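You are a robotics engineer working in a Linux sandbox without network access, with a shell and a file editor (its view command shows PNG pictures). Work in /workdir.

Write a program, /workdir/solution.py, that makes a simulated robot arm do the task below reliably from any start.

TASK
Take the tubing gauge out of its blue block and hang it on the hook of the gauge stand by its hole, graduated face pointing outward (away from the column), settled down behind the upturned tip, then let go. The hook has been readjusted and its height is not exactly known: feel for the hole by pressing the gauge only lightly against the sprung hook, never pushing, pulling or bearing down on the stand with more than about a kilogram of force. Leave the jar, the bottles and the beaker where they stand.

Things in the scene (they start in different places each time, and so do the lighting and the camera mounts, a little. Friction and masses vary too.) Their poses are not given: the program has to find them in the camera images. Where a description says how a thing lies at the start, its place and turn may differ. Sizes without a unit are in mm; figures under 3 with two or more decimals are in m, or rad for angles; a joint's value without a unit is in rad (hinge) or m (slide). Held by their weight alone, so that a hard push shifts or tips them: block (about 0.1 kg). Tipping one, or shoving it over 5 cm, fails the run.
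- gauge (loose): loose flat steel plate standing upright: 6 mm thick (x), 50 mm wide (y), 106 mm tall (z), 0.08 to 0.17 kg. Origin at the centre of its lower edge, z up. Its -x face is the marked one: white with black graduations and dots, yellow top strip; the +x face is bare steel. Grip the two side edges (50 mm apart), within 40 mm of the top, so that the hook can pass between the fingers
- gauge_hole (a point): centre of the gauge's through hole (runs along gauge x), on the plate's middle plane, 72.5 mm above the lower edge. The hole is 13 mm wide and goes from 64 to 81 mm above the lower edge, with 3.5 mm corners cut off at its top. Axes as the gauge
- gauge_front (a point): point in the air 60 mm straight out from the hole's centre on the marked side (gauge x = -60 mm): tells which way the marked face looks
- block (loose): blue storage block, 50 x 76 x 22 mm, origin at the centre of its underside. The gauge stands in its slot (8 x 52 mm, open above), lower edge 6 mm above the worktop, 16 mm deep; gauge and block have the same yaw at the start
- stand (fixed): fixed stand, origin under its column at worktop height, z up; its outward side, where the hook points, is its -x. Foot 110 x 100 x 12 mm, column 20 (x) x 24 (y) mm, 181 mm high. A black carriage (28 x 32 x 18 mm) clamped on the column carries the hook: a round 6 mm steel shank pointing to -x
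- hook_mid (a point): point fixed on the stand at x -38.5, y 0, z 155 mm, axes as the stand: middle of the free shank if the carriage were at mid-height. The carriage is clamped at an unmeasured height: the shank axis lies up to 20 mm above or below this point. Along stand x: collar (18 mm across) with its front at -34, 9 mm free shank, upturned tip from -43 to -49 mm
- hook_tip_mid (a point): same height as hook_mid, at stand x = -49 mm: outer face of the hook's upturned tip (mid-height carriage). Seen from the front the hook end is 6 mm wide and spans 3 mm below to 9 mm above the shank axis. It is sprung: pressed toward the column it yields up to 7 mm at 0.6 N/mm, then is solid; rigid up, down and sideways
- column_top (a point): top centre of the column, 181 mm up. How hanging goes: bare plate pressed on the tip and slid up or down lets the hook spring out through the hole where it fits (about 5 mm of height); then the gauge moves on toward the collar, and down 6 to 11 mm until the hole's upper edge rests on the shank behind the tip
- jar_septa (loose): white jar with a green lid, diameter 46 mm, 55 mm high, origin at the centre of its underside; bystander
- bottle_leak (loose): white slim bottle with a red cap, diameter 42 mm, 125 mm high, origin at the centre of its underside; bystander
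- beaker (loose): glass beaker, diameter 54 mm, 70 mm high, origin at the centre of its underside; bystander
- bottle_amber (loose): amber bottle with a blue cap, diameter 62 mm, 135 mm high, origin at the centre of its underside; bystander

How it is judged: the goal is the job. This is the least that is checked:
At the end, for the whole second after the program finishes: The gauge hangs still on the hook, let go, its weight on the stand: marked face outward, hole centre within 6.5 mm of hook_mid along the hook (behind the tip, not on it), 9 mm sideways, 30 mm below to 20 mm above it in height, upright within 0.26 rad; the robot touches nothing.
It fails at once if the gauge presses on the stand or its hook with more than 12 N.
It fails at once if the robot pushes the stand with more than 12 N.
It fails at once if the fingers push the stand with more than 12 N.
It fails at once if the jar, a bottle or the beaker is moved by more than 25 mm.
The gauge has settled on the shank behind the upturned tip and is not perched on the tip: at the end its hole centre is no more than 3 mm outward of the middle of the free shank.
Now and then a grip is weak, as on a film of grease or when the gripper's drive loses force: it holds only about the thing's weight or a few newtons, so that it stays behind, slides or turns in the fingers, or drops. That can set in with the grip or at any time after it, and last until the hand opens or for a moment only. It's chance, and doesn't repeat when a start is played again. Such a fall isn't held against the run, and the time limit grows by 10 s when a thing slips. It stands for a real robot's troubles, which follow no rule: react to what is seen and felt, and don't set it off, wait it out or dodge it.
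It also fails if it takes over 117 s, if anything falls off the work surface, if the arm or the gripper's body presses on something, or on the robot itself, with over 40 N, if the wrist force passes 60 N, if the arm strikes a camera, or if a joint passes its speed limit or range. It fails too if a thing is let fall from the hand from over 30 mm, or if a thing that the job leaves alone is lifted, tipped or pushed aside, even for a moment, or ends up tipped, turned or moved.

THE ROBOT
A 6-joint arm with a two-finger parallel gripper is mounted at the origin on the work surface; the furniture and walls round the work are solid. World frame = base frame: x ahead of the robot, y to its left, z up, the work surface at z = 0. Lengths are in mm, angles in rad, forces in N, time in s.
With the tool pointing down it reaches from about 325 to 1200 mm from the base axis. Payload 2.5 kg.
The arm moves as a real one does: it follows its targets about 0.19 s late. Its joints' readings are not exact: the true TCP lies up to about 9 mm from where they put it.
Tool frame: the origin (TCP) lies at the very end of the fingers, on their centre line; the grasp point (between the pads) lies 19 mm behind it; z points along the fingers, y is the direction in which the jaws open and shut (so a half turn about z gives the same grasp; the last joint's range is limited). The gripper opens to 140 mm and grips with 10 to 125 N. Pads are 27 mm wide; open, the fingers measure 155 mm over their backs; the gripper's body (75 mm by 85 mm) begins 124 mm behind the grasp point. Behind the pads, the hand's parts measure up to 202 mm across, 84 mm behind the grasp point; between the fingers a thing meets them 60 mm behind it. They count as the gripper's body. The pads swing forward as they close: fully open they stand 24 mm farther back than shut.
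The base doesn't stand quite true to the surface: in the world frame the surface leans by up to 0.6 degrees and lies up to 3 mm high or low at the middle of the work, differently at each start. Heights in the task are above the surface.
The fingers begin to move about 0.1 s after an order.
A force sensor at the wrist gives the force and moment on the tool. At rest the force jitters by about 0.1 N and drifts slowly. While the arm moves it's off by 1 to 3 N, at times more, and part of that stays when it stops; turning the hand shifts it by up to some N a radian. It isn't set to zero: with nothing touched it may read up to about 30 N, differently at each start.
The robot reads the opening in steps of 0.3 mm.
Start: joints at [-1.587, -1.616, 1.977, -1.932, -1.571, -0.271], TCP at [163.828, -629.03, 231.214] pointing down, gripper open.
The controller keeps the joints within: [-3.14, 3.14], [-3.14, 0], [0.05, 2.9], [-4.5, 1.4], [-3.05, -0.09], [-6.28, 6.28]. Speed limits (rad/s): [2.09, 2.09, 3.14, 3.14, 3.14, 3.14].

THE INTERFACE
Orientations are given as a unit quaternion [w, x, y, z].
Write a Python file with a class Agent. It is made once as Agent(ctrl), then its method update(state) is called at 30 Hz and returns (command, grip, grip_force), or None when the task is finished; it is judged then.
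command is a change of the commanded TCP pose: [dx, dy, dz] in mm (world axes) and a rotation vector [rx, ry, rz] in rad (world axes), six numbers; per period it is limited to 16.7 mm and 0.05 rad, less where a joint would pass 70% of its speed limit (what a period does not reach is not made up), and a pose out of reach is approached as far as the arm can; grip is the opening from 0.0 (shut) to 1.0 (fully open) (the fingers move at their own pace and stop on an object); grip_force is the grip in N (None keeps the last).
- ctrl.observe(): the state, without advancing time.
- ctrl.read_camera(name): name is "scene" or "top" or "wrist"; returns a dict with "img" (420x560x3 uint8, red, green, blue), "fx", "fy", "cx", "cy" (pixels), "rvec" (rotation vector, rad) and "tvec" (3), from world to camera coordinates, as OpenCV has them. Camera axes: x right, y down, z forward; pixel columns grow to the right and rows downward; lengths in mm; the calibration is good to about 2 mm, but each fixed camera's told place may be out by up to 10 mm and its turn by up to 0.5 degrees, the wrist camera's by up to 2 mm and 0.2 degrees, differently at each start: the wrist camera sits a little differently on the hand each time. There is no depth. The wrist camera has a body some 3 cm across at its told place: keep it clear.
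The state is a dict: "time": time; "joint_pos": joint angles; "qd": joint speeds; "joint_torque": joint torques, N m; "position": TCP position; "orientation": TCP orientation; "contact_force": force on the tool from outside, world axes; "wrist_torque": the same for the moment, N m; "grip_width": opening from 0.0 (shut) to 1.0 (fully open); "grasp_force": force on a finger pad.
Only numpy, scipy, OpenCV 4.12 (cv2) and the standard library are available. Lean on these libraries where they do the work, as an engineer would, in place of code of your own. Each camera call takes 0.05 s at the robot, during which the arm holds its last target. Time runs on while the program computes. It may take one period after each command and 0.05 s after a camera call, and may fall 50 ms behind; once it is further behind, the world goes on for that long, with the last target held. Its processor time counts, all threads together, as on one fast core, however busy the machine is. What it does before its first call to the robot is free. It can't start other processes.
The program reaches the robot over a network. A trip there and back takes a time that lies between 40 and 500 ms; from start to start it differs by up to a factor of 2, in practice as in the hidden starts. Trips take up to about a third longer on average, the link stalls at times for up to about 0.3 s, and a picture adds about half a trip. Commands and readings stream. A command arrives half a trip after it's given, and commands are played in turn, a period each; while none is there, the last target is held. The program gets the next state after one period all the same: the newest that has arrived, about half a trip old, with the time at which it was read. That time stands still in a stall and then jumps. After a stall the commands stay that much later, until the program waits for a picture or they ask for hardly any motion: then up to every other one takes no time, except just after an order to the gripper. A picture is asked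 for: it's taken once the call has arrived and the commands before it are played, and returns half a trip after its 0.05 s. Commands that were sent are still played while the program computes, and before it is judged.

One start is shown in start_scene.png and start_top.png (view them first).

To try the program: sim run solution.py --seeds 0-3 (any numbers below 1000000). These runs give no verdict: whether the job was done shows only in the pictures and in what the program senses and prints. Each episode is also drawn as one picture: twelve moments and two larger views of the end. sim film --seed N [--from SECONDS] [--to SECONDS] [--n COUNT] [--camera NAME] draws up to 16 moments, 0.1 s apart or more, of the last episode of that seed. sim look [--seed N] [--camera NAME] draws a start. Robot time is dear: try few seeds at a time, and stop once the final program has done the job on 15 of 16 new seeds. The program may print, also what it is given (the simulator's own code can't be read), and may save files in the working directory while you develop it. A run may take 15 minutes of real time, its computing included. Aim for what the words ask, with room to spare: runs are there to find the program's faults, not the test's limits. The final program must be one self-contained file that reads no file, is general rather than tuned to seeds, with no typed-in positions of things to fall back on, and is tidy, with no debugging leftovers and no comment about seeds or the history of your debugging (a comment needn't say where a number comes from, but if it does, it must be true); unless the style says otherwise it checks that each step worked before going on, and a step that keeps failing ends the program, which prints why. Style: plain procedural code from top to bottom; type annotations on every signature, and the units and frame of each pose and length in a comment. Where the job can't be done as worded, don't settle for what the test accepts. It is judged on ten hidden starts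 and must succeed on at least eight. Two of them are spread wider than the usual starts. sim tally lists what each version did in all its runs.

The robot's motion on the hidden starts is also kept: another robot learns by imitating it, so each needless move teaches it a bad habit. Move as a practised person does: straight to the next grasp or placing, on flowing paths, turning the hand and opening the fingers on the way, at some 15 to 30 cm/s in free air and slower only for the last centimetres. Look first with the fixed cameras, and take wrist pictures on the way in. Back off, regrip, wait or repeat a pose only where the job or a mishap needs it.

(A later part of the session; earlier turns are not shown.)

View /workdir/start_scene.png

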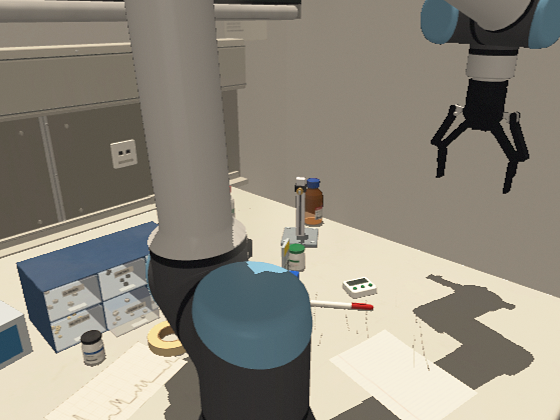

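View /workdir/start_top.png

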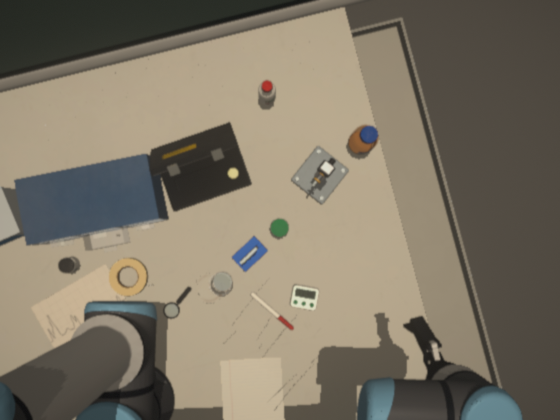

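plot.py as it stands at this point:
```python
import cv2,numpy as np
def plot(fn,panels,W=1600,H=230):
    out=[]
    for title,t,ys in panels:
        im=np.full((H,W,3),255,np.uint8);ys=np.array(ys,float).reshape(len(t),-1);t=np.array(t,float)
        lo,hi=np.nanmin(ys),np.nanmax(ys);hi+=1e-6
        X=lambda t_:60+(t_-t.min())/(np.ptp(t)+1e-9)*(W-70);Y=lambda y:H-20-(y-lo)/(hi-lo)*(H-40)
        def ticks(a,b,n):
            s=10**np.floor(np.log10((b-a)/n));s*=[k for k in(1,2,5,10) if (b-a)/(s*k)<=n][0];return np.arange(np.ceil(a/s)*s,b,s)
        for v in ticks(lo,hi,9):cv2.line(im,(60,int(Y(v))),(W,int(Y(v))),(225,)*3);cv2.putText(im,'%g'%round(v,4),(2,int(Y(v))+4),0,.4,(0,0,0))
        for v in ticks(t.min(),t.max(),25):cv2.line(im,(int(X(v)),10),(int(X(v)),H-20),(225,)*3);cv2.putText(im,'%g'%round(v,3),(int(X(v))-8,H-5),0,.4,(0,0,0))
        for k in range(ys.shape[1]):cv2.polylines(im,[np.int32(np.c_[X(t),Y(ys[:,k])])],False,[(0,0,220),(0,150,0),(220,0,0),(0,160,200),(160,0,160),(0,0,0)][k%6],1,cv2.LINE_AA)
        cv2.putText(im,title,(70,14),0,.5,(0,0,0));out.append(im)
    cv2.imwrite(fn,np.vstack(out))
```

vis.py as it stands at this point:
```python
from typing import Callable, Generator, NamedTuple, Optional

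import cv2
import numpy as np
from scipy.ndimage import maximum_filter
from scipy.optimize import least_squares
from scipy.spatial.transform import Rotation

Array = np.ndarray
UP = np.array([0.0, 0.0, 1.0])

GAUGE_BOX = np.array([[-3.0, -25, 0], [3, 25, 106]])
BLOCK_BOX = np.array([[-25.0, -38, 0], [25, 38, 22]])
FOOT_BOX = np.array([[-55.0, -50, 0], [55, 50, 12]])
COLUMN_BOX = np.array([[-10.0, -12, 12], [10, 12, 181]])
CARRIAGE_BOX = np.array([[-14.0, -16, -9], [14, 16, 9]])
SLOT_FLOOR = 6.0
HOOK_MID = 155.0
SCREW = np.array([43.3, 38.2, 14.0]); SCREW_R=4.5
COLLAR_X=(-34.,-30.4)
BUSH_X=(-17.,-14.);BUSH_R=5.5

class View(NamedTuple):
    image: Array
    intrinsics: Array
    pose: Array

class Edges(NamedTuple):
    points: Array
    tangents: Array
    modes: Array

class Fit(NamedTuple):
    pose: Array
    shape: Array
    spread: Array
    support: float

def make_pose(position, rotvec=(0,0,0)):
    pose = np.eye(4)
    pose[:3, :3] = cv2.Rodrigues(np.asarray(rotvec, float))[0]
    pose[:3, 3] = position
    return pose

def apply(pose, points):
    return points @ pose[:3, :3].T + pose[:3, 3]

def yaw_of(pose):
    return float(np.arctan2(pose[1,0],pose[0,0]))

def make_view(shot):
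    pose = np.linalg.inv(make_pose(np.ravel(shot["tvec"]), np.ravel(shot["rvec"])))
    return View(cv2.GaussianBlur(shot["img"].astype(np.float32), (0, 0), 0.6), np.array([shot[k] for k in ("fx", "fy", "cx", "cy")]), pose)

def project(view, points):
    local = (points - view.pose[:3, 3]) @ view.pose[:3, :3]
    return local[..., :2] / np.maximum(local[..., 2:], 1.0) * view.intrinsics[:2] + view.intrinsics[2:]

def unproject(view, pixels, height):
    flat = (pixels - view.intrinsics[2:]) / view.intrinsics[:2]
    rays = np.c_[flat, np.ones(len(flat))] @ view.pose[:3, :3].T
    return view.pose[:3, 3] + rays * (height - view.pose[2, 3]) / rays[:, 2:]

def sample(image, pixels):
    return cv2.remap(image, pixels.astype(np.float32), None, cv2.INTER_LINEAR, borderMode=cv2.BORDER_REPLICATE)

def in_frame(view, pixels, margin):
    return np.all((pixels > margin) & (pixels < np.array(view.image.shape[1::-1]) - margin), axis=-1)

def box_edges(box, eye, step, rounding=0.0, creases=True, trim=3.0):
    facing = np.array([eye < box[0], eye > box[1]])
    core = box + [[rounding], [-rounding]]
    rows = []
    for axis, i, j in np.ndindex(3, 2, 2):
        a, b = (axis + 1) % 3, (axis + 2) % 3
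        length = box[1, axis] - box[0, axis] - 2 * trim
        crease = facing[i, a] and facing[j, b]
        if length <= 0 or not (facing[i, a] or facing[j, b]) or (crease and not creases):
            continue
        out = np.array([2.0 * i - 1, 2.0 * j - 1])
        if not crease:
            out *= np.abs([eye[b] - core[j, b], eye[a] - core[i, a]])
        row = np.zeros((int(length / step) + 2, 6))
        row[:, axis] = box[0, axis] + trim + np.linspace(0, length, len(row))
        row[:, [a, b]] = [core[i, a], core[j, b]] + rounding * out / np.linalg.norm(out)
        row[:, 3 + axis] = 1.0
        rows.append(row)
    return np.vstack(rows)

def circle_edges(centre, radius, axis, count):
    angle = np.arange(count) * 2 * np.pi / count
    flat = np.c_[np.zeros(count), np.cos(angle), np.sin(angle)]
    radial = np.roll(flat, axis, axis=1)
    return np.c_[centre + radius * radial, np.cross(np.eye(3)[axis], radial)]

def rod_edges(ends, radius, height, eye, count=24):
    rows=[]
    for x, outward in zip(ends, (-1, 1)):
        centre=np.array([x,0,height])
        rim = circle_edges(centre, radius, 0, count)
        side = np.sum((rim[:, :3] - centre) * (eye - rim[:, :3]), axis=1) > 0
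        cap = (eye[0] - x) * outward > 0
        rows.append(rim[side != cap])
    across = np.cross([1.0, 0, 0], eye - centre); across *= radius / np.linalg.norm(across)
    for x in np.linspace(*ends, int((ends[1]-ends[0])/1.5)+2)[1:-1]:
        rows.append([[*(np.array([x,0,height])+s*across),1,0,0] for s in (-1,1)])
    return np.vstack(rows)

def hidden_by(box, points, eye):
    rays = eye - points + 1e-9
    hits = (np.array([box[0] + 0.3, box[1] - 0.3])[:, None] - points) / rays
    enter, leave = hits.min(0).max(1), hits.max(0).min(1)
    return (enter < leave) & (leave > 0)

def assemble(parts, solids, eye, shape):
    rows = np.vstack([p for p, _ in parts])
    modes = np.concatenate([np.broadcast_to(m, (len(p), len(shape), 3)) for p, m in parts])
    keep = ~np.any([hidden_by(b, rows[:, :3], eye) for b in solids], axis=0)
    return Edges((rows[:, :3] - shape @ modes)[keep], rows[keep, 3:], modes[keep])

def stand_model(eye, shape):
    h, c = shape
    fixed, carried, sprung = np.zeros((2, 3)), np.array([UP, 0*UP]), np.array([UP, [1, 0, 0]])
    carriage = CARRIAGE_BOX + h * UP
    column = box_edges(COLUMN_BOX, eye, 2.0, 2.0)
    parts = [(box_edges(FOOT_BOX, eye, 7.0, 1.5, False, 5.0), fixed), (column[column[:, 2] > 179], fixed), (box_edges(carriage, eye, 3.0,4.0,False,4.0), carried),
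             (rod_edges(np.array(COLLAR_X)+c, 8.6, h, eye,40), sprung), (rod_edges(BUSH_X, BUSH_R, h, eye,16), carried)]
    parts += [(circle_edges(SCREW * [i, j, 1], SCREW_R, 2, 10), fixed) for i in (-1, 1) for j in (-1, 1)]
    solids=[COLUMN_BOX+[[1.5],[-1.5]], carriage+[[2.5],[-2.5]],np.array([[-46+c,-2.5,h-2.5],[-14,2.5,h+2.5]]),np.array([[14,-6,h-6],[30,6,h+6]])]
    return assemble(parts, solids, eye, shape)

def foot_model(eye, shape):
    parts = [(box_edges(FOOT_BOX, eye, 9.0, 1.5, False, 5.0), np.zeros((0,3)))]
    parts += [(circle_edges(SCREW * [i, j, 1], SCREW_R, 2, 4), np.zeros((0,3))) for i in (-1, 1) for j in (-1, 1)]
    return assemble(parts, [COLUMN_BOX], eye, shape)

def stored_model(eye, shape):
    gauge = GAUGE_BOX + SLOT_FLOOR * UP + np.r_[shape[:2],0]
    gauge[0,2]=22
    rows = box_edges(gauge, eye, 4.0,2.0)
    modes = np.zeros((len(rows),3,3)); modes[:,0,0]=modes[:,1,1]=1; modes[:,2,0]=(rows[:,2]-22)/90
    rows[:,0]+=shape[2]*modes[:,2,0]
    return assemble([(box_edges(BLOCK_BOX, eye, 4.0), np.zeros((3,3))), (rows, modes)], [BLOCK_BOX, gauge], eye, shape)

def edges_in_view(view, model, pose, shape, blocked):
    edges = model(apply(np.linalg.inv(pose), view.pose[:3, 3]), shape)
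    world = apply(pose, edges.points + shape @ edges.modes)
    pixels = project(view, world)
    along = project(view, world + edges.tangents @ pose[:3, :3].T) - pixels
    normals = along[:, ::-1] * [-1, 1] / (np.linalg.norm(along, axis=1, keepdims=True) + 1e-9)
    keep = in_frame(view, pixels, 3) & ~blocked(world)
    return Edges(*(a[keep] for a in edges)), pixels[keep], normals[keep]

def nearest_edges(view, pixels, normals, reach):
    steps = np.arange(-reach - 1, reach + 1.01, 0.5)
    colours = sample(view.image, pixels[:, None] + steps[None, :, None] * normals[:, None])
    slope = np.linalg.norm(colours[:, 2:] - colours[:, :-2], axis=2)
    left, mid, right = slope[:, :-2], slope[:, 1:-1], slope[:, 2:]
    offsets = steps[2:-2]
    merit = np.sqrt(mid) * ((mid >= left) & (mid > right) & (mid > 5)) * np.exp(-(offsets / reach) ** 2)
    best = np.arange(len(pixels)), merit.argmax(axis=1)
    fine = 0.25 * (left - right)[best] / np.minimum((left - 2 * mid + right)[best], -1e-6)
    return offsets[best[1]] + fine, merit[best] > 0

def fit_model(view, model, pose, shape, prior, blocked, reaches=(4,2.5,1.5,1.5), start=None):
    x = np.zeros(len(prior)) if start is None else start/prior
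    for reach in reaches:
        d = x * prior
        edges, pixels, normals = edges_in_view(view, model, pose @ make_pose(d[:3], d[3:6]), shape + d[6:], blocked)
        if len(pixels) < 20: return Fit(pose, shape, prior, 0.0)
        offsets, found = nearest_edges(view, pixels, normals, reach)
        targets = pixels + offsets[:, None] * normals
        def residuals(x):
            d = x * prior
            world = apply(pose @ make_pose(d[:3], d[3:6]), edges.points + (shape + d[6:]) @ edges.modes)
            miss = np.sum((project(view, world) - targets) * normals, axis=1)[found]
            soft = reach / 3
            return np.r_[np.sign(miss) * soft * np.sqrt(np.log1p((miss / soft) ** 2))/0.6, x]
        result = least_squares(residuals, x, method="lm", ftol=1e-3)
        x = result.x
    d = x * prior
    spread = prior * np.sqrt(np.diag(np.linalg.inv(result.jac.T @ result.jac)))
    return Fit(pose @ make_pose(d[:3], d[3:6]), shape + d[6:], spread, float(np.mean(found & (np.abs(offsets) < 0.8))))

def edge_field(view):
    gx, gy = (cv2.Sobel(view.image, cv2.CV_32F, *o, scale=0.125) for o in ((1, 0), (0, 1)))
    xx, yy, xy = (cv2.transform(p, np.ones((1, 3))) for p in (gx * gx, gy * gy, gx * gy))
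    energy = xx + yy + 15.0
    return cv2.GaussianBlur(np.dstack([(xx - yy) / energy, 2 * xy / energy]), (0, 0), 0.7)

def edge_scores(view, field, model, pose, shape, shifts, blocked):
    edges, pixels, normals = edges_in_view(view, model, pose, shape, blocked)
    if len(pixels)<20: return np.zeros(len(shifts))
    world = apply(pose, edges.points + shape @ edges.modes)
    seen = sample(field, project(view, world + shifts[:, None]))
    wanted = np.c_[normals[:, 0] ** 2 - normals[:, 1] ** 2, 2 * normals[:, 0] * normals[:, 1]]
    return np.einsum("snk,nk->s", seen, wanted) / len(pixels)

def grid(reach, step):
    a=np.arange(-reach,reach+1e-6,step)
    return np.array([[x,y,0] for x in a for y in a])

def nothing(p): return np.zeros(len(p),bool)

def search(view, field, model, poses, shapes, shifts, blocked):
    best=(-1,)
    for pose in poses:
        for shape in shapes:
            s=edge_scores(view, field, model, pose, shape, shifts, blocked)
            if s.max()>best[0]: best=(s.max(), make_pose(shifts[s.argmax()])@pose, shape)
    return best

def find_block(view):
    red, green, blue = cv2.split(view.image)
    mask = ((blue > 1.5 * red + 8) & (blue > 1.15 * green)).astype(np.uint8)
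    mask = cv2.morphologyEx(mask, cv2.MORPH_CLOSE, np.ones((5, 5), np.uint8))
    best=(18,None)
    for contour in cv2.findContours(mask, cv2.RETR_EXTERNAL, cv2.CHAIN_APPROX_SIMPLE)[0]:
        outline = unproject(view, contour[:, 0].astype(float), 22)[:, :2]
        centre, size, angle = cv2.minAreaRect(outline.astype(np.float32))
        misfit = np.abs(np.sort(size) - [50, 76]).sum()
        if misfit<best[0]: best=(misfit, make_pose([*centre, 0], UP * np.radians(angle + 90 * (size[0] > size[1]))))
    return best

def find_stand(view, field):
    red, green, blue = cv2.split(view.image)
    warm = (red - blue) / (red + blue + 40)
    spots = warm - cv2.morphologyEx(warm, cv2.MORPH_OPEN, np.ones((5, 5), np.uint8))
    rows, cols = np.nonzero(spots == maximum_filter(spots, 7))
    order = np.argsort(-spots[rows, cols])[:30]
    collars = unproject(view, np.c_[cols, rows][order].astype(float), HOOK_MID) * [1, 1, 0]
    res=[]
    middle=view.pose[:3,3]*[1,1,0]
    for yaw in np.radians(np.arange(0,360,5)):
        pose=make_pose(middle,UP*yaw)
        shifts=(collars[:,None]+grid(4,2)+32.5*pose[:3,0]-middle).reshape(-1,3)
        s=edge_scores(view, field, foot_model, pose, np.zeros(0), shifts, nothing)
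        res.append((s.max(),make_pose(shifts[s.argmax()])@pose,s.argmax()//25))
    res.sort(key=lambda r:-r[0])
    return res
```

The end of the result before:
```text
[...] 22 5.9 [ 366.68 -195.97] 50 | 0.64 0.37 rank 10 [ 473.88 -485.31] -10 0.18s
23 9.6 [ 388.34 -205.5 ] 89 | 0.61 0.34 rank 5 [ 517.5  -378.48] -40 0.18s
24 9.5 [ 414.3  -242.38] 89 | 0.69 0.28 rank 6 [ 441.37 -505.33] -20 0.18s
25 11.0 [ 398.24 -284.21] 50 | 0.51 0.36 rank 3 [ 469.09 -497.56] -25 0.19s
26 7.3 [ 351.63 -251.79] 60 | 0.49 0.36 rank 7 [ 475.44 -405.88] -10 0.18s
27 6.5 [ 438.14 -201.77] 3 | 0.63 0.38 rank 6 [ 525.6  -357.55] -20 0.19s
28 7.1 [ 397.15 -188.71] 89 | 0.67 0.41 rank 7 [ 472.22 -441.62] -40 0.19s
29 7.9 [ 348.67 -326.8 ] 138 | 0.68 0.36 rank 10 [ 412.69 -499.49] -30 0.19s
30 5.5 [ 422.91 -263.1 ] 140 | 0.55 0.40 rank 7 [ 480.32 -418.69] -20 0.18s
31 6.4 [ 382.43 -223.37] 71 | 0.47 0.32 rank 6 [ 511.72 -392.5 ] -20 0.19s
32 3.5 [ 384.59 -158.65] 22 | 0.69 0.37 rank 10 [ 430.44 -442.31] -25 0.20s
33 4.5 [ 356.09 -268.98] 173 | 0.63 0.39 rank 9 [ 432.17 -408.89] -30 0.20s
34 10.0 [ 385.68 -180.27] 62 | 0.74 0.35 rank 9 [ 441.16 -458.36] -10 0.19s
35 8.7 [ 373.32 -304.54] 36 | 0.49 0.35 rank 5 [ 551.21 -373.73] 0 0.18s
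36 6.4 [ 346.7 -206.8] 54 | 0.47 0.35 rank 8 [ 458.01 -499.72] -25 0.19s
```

```bash
cd /workdir; python3 - <<'E'
s=open('vis.py').read()
s=s[:s.index('def find_stand')]
s+='''
def find_stand(view):
    field=edge_field(view)
    red, green, blue = cv2.split(view.image)
    warm = (red - blue) / (red + blue + 40)
    spots = warm - cv2.morphologyEx(warm, cv2.MORPH_OPEN, np.ones((5, 5), np.uint8))
    rows, cols = np.nonzero(spots == maximum_filter(spots, 7))
    order = np.argsort(-spots[rows, cols])[:25]
    collars = unproject(view, np.c_[cols, rows][order].astype(float), HOOK_MID) * [1, 1, 0]
    res=[]
    middle=view.pose[:3,3]*[1,1,0]
    around=(collars[:,None]+grid(5,2)).reshape(-1,3)
    for yaw in np.radians(np.arange(0,360,5)):
        pose=make_pose(middle,UP*yaw)
        shifts=around+32.5*pose[:3,0]-middle
        s=edge_scores(view, field, foot_model, pose, np.zeros(0), shifts, nothing)
        res.append((s.max(),make_pose(shifts[s.argmax()])@pose))
    res.sort(key=lambda r:-r[0])
    fits=[fit_model(view,foot_model,p,np.zeros(0),np.array([5,5,1,.002,.002,.1]),nothing,(2.5,1.5)) for _,p in res[:3]]
    return max(fits,key=lambda f:f.support)

def pad_boxes(opening):
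    back=24*(opening/140)**2.5
    right=np.array([[-13.5,opening/2,-38-back],[13.5,opening/2+7.5,-back]])
    left=right.copy(); left[:,1]=-right[::-1,1]
    return [left,right]

def finger_model(eye, shape):
    parts=[]
    for box,side in zip(pad_boxes(shape[0]),(-1,1)):
        rows=box_edges(box,eye,2.0,0,False)
        parts.append((rows[(np.abs(rows[:,1])<shape[0]/2+0.1)&(rows[:,2]>box[0,2]+1)|(rows[:,2]>box[1,2]-.1)],np.array([[0,side/2,0]])))
    return assemble(parts,[COLUMN_BOX],eye,shape)

def gauge_model(eye, shape):
    return assemble([(box_edges(GAUGE_BOX,eye,2.5),np.zeros((0,3)))],[GAUGE_BOX],eye,shape)

def hand_blocker(tool, eye, opening, margin=1.5):
    pads=pad_boxes(opening)
    boxes=[p+[[-margin],[margin]] for p in pads]
    z=pads[0][0,2]
    boxes+=[np.array([[-20,opening/2-5,-200],[20,105,z-8]]),np.array([[-20,-105,-200],[20,5-opening/2,z-8]]),np.array([[-20,-105,-200],[20,105,z-50]])]
    inv=np.linalg.inv(tool)
    def blocked(points):
        return np.any([hidden_by(b,apply(inv,points),eye) for b in boxes],axis=0)
    return blocked

# ---------------------------------------------------------------- robot
from dataclasses import dataclass
from scipy.interpolate import BPoly
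PERIOD=1/30
class TaskError(Exception): pass

@dataclass
class Robot:
    ctrl: object
    state: dict
    target: Array
    mount: Array = None
    correction: Array = None
    opening: float = 140.0
    squeeze: float = 40.0

def tool_pose(state):
    return make_pose(state["position"], Rotation.from_quat(state["orientation"], scalar_first=True).as_rotvec())

def pointing_down(position, yaw):
    return make_pose(position, UP*yaw) @ make_pose((0,0,0),(np.pi,0,0))

def wrap(a): return (a+np.pi)%(2*np.pi)-np.pi

def step_to(robot, pose):
    turn=Rotation.from_matrix(pose[:3,:3]@robot.target[:3,:3].T).as_rotvec()
    command=np.r_[pose[:3,3]-robot.target[:3,3],turn]
    robot.target=pose
    yield command

def hold(robot, seconds):
    for _ in range(round(seconds/PERIOD)): yield np.zeros(6)

def glide(robot, goal, via=(), speed=280., accel=700., gentle=0.0, watch=None):
    start=robot.target
    turn=Rotation.from_matrix(goal[:3,:3]@start[:3,:3].T).as_rotvec()
    u=np.linspace(0,1,200)
    points=BPoly(np.array([start[:3,3],*via,goal[:3,3]])[:,None],[0,1])(u)
    share=u*u*(3-2*u) if len(via) else u
    lengths=np.maximum(np.linalg.norm(np.diff(points,axis=0),axis=1),np.diff(share)*np.linalg.norm(turn)*speed/1.3)+1e-6
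    s=np.cumsum(lengths)-lengths/2; left=lengths.sum()-s
    v=np.minimum(speed,np.sqrt(2*accel*np.minimum(s,left*0.5)))
    times=np.r_[0,np.cumsum(lengths/v)]
    for t in np.linspace(0,times[-1],int(times[-1]/PERIOD)+2)[1:]:
        pose=make_pose((0,0,0),turn*np.interp(t,times,share))@start
        pose[:3,3]=[np.interp(t,times,c) for c in points.T]
        yield from step_to(robot,pose)
        if watch: watch()

def settle(robot, tol=0.15):
    for _ in range(60):
        if np.linalg.norm(robot.state["position"]-robot.target[:3,3])<tol: return
        yield np.zeros(6)

def wrist_view(robot):
    view=make_view(robot.ctrl.read_camera("wrist"))
    robot.state=robot.ctrl.observe()
    view=view._replace(pose=view.pose@robot.correction)
    tool=view.pose@np.linalg.inv(robot.mount)
    return view,tool,hand_blocker(tool,robot.mount[:3,3],140*robot.state["grip_width"])

def show(*a): pass

def calibrate(robot):
    view=make_view(robot.ctrl.read_camera("wrist"))
    told=np.linalg.inv(robot.target)@view.pose
    fit=fit_model(view,finger_model,robot.target,np.array([140*robot.state["grip_width"]]),np.array([2,3,2,1e-3,1e-3,1e-3,2]),nothing,(6,4,2,1.5))
    show('fingers',view,finger_model,fit,nothing)
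    off=(np.linalg.inv(robot.target)@fit.pose)[:3,3]
    print('mount',told[:3,3],Rotation.from_matrix(told[:3,:3]).as_rotvec(),'fingers',off,fit.shape,fit.support)
    robot.mount=make_pose([0,-off[1],0])@told
    robot.correction=np.linalg.inv(told)@robot.mount
    return view

def corners(box):
    return np.array([[box[i,0],box[j,1],box[k,2]] for i,j,k in np.ndindex(2,2,2)])

def choose_lookout(robot, lens, block, stand):
    start=robot.target[:3,3]; goal=block[:3,3]+UP*start[2]
    ahead=(goal-start)/np.linalg.norm(goal-start); aside=np.cross(UP,ahead)
    gauge=apply(block,corners(np.array([[-22,-42,20],[22,42,112]])))
    head=apply(stand,corners(np.array([[-55,-30,140],[25,30,181]])))
    pts=np.r_[gauge,head]
    best=(-1e9,)
    for back in (60,100,140,180):
      for side in (-50,-25,0,25,50):
        for turn in (-0.6,-0.3,0,0.3):
          for rise in (0,30):
            p=goal-back*ahead+side*aside+UP*rise
            tool=pointing_down(p,yaw_of(robot.target)+turn)
            view=lens._replace(pose=tool@robot.mount); eye=view.pose[:3,3]
            seen=in_frame(view,project(view,pts),3)&~hand_blocker(tool,robot.mount[:3,3],140)(pts)
            ray=eye-gauge.mean(0); face=abs(ray@block[:3,0])/np.linalg.norm(ray)
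            ray=eye-head.mean(0); slant=np.linalg.norm(ray[:2])/np.linalg.norm(ray)
            detour=np.linalg.norm(p-start)+np.linalg.norm(p-goal)-np.linalg.norm(goal-start)
            score=300*seen[:8].mean()+600*min(face,.3)+150*seen[8:].mean()+200*min(slant,.45)-detour-20*abs(turn)-rise*.3
            if score>best[0]: best=(score,tool,back,side,turn,rise,seen.mean(),face,slant)
    print('lookout',best[2:])
    return best[1]

def level(pose):
    return make_pose(pose[:3,3],UP*yaw_of(pose))

def see_block(view, field, blocked, guess, reach):
    poses=[guess@make_pose((0,0,0),UP*a) for a in ((-.07,0,.07) if reach>10 else (0,))]
    score,pose,shape=search(view,field,stored_model,poses,[np.zeros(3)],grid(reach,2 if reach>10 else 1),blocked)
    fit=fit_model(view,stored_model,pose,shape,np.array([8,8,6,.006,.006,.08,.3,.3,1.]),blocked)
    show('block',view,stored_model,fit,blocked)
    print('block',round(score,2),fit.pose[:3,3],np.degrees(yaw_of(fit.pose)).round(1),fit.shape,fit.spread[:3],round(fit.support,2))
    return fit

def see_stand(view, field, blocked, guess, height, reach, zsig, hsig):
    _,pose,_=search(view,field,foot_model,[guess],[np.zeros(0)],grid(reach,1.5),blocked)
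    hs=np.arange(135,176,2.) if hsig>3 else [height]
    score,pose,shape=search(view,field,stand_model,[pose],[np.array([h,0]) for h in hs],grid(3,1),blocked)
    fit=fit_model(view,stand_model,pose,shape,np.array([8,8,zsig,.012,.012,.06,hsig,.05]),blocked)
    show('stand',view,stand_model,fit,blocked)
    print('stand',round(score,2),fit.pose[:3,3],np.degrees(yaw_of(fit.pose)).round(1),fit.pose[:2,2]*100,fit.shape,fit.spread[[0,1,2,6]],round(fit.support,2))
    return fit

def yellow_face(view, gauge):
    side=np.sign(apply(np.linalg.inv(gauge),view.pose[:3,3])[0])
    pts=np.array([[[3*side,y,z] for y in np.linspace(-18,18,10)] for z in np.arange(90,104,2.)])
    c=np.median(sample(view.image,project(view,apply(gauge,pts))),axis=1)
    ratio=(c[:,2]/(c[:,:2].mean(1)+1))
    print('yellow',ratio,side)
    return side,ratio.min()<0.5

def see_held(view, tool, blocked, held, prior):
    fit=fit_model(view,gauge_model,tool@held,np.zeros(0),prior,blocked,(3,2,1.5))
    show('held',view,gauge_model,fit,blocked)
    d=np.linalg.inv(held)@np.linalg.inv(tool)@fit.pose
    print('held',d[:3,3],Rotation.from_matrix(d[:3,:3]).as_rotvec()*57.3,'hole',apply(d,72.5*UP)-72.5*UP,fit.spread,round(fit.support,2))
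    return np.linalg.inv(tool)@fit.pose

def wrench(robot, n):
    rows=[]
    for _ in range(n):
        yield np.zeros(6)
        rows.append(np.r_[robot.state["contact_force"],robot.state["wrist_torque"]])
    return np.mean(rows,axis=0)

def mark(robot,name): print('--',name,round(robot.state['time'],2))

def run(robot):
    top=make_view(robot.ctrl.read_camera("top"))
    lens=calibrate(robot)
    block=find_block(top)[1]; sf=find_stand(top); stand=level(sf.pose)
    print('top',block[:3,3],np.degrees(yaw_of(block)),stand[:3,3],np.degrees(yaw_of(stand)),sf.support)
    look=choose_lookout(robot,lens,block,stand)
    mark(robot,'go')
    yield from glide(robot,look)
    view,tool,blocked=wrist_view(robot); field=edge_field(view)
    bf=see_block(view,field,blocked,block,26)
    side,yellow=yellow_face(view,bf.pose@make_pose(UP*6))
    stand[:3,3]+=bf.pose[:3,3]-block[:3,3]
    block=level(bf.pose)
    if (side>0)==yellow: block=block@make_pose((0,0,0),UP*np.pi)
    sf=see_stand(view,field,blocked,stand,155,12,5,10); stand=level(sf.pose); height=sf.shape[0]
    robot.opening=80.
    above=pointing_down(block[:3,3]+UP*145,yaw_of(block))
    yield from glide(robot,above,[block[:3,3]+UP*225])
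    view,tool,blocked=wrist_view(robot); field=edge_field(view)
    bf=see_block(view,field,blocked,block,7)
    yellow_face(view,bf.pose@make_pose(UP*6))
    block=level(bf.pose); surface=block[2,3]
    gauge=block@make_pose([bf.shape[0]+bf.shape[2],bf.shape[1],6])
    grasp=pointing_down(apply(gauge,UP*66),yaw_of(block))
    yield from glide(robot,grasp,[grasp[:3,3]+UP*50],speed=180)
    yield from hold(robot,0.1)
    robot.opening=0.; mark(robot,'close')
    yield from hold(robot,0.4)
    view,tool,blocked=wrist_view(robot)
    print('width',robot.state['grip_width']*140,robot.state['grasp_force'])
    held=see_held(view,tool,lambda p:blocked(p)|(p[:,2]<surface+24),np.linalg.inv(grasp)@gauge,np.array([2,2,.05,.005,.005,.01]))
    stand[2,3]=surface
    def placed(x,d):
        g=stand@make_pose([x,0,height-d])
        goal=pointing_down((0,0,0),yaw_of(stand))
        goal[:3,3]=apply(g,72.5*UP)-apply(goal@held,72.5*UP)
        return goal
    ready=placed(-52-16,60)
    p=grasp[:3,3];r=ready[:3,3]
    yield from glide(robot,ready,[p+UP*70,p+UP*130,r-70*stand[:3,0]+UP*10],speed=250)
    yield from hold(robot,0.1)
    view,tool,blocked=wrist_view(robot); field=edge_field(view)
    see_held(view,tool,blocked,held,np.array([.5,.5,5,.005,.03,.01]))
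    held=see_held(view,tool,blocked,held,np.array([1,.5,.05,.005,.01,.01]))
    inv=np.linalg.inv(tool@held);eye=apply(inv,view.pose[:3,3])
    both=lambda p:blocked(p)|hidden_by(GAUGE_BOX+[[-1.5],[1.5]],apply(inv,p),eye)
    see_stand(view,field,both,stand,height,8,5,2.9)
    sf=see_stand(view,field,both,stand,height,8,.05,.05)
    hook=apply(sf.pose,np.array([-38.5,0,height]))
    stand=level(sf.pose); stand[:3,3]+=hook-apply(stand,np.array([-38.5,0,height]))
    yield from settle(robot)
    base=yield from wrench(robot,4)
    push=lambda: (robot.state["wrist_torque"]-base[3:])@stand[:3,1]/0.24
    up=lambda: robot.state["contact_force"][2]-base[2]
    mark(robot,'press');show('frame',stand,base,placed(-52,67))
    yield from glide(robot,placed(-52+3,60),speed=30,accel=60)
    yield from settle(robot)
    f0=push();print('push',f0)
    if not 0.6<f0<4: raise TaskError('press')
    touch=-52+3-f0/0.6
    mark(robot,'slide')
    for d in np.arange(60,76,4*PERIOD):
        yield from step_to(robot,placed(-49,d))
        if push()<0.3*f0: break
    else: raise TaskError('no pop')
    dpop=d+robot.target[2,3]-robot.state['position'][2]
    print('touch',touch,'pop',dpop)
    yield from glide(robot,placed(-49,dpop+3),speed=10,accel=100)
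    yield from settle(robot)
    view,tool,blocked=wrist_view(robot)
    mark(robot,'in')
    yield from glide(robot,placed(touch+14,dpop+3),speed=8,accel=100)
    yield from glide(robot,placed(touch+14,dpop+9),speed=10,accel=100)
    yield from settle(robot)
    mark(robot,'seat');u0=up()
    for d in np.arange(dpop+9,dpop+15,0.7*PERIOD):
        yield from step_to(robot,placed(touch+14,d))
        if up()-u0>1.2: break
    print('seat',d+robot.target[2,3]-robot.state['position'][2]-dpop)
    yield from hold(robot,1)
    view,tool,blocked=wrist_view(robot)
    robot.opening=80.;mark(robot,'open')
    yield from hold(robot,0.4)
    yield from glide(robot,make_pose(UP*70-stand[:3,0]*10)@robot.target)
    view,tool,blocked=wrist_view(robot)

class Agent:
    def __init__(self, ctrl):
        state=ctrl.observe()
        self.robot=Robot(ctrl,state,tool_pose(state))
        self.steps=run(self.robot)
    def update(self,state):
        self.robot.state=state
        try: command=next(self.steps,None)
        except TaskError as e:
            print('stopped:',e); return None
        return None if command is None else (command,self.robot.opening/140,self.robot.squeeze)
'''
open('v1.py','w').write(s)
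E
cat > wrap.txt <<'E'

# ---- development wrapper
import pickle as _pk, traceback as _tb
np.set_printoptions(precision=2,suppress=True,linewidth=170)
_D={'shots':[],'log':[],'fits':[],'frames':[]}
def show(name,*a):
    if name=='frame': _D['frames'].append(a); return
    view,model,fit,blocked=a
    _D['fits'].append((name,len(_D['shots'])-1,edges_in_view(view,model,fit.pose,fit.shape,blocked)[1]))
class _C:
    def __init__(s,c): s.c=c
    def observe(s): return s.c.observe()
    def read_camera(s,n):
        r=s.c.read_camera(n);_D['shots'].append((n,r,s.c.observe()));return r
_A=Agent
class Agent:
    def __init__(s,c):
        s.id='%.3f_%.3f'%tuple(c.observe()['contact_force'][:2]);s.a=_A(_C(c))
    def update(s,st):
        try: r=s.a.update(st)
        except Exception: print(_tb.format_exc()); r=None
        _D['log'].append((st,s.a.robot.target.copy(),s.a.robot.opening))
        if r is None or st['time']>112:
            _pk.dump(_D,open('d/r_%s.pkl'%s.id,'wb'));print('LOG d/r_%s.pkl'%s.id,st['time']);return None
        return r
E
cat > go.sh <<'E'
cat $1 wrap.txt > dev.py; sim run dev.py --seeds $2 > out.txt 2>&1; cat out.txt
awk '/^seed [0-9]+:/{s=$2;sub(":","",s)} /LOG/{print "mv "$2" d/s"s".pkl"}' out.txt | sh
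E
cat > view.py <<'E'
import sys,pickle,cv2,numpy as np
from plot import plot
def mont(ims,c,fn='m.png'):
    ims=list(ims)
    while len(ims)%c: ims.append(ims[0]*0)
    cv2.imwrite(fn,np.vstack([np.hstack(ims[i:i+c]) for i in range(0,len(ims),c)]))
def crop(img,p,size=130,z=3,c=None):
    if c is None: c=np.int32((p.min(0)+p.max(0))/2) if len(p) else np.array([280,210])
    c=np.clip(np.array(c)-size//2,0,[560-size,420-size])
    im=cv2.resize(img[c[1]:c[1]+size,c[0]:c[0]+size,::-1],None,fx=z,fy=z,interpolation=cv2.INTER_CUBIC)
    for q in (p-c+.5)*z-.5: cv2.circle(im,tuple(np.int32(q*16)),12,(0,0,255),-1,cv2.LINE_AA,4)
    return im
if __name__=='__main__':
  ims=[]
  for s in sys.argv[1:]:
    D=pickle.load(open(f'd/s{s}.pkl','rb'))
    for n,i,p in D['fits']:
        im=crop(D['shots'][i][1]['img'],p,*((260,1.5) if n=='fingers' else (130,3)));cv2.putText(im,f'{s} {n} {i}',(3,15),0,.5,(255,255,255));ims.append(im)
    for i,sh in enumerate(D['shots']):
        if sh[0]=='wrist' and i not in [f[1] for f in D['fits']]: ims.append(crop(sh[1]['img'],np.zeros((0,2)),c=(305,200)))
  mont(ims,4 if len(ims)<17 else 5)
  if D['frames']:
    S,b,ref=D['frames'][0];L=D['log'];L=L[[i for i,l in enumerate(L) if np.linalg.norm(l[1][:3,3]-ref[:3,3])<17][0]:]
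    L=[l for l in L if np.linalg.norm(l[1][:3,3]-ref[:3,3])<25]
    g=lambda k:np.array([l[0][k] for l in L]);t=g('time');R=S[:3,:3]
    P=(g('position')-ref[:3,3])@R;T=(np.array([l[1][:3,3] for l in L])-ref[:3,3])@R
    plot('p.png',[('pos',t,np.c_[P,T]),('F',t,(g('contact_force')-b[:3])@R),('M',t,(g('wrist_torque')-b[3:])@R),('grasp',t,np.c_[g('grasp_force'),g('grip_width')*140])],H=300)
E
bash go.sh v1.py 1; python3 view.py 1
```

```text
seed 1: ran (32.38 s, 0.47 s of it while the program computed)
  peaks (forces smoothed over 0.04 s; joint_speed as a share of its limit): {'wrist_N': 11.05, 'joint_speed': 0.53}
  printed:
    mount [  81.67  -22.31 -223.61] [-0.2  -0.19  1.56] fingers [-1.28 -1.84  0.3 ] [140.5] 0.9375
    top [ 416.15 -175.33    0.  ] 122.67750549316408 [ 474.68 -335.93    0.27] 3.3500251326572608 0.9545454545454546
    lookout (60, 0, 0, 0, np.float64(1.0), np.float64(0.2747908237215022), np.float64(0.16033467429196335))
    -- go 0.0
    block 0.81 [ 427.59 -187.2     1.03] 122.8 [-0.68  0.11 -1.38] [0.37 0.28 1.93] 0.82
    yellow [0.86 0.86 0.86 0.86 0.86 0.86 0.86] -1.0
    stand 0.74 [ 487.74 -349.59    6.  ] 3.3 [0.07 0.55] [150.71   0.01] [0.19 0.17 0.69 0.75] 0.91
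    block 0.88 [ 427.31 -186.66    0.47] -56.9 [0.49 0.26 0.11] [0.24 0.18 1.28] 0.82
    yellow [0.88 0.88 0.88 0.88 0.88 0.88 0.88] 1.0
    -- close 6.15
    width 48.76 40.2234781037987
    held [-1.04 -1.07  0.  ] [ 0.03 -0.18  0.24] hole [-1.27 -1.11  0.  ] [0.51 0.32 0.05 0.   0.   0.01] 0.88
    held [0.76 0.6  0.78] [ 0.02 -0.21  0.17] hole [0.5  0.57 0.78] [0.33 0.22 1.26 0.   0.   0.01] 0.97
    held [0.63 0.53 0.  ] [ 0.02 -0.3   0.21] hole [0.24 0.51 0.  ] [0.15 0.18 0.05 0.   0.   0.01] 0.99
    stand 0.71 [ 486.06 -352.57    4.55] 3.5 [0.21 0.84] [149.68   0.01] [0.12 0.13 0.52 0.63] 0.91
    stand 0.71 [ 486.21 -353.05    0.49] 3.5 [-0.12  0.84] [150.71  -0.02] [0.14 0.14 0.05 0.05] 0.8
    -- press 11.26
    push 3.3447047025123955
    -- slide 14.57
    touch -54.574507837520656 pop 67.65389846991218
    -- in 19.63
    -- seat 23.55
    seat 11.760048593866657
    -- open 29.37
    LOG d/r_2.314_-14.568.pkl 30.5333
seed 1 drawn, picture: /workdir/pics/film_3_1.png
1 run
```

View /workdir/m.png

View /workdir/p.png

View /workdir/pics/film_3_1.png

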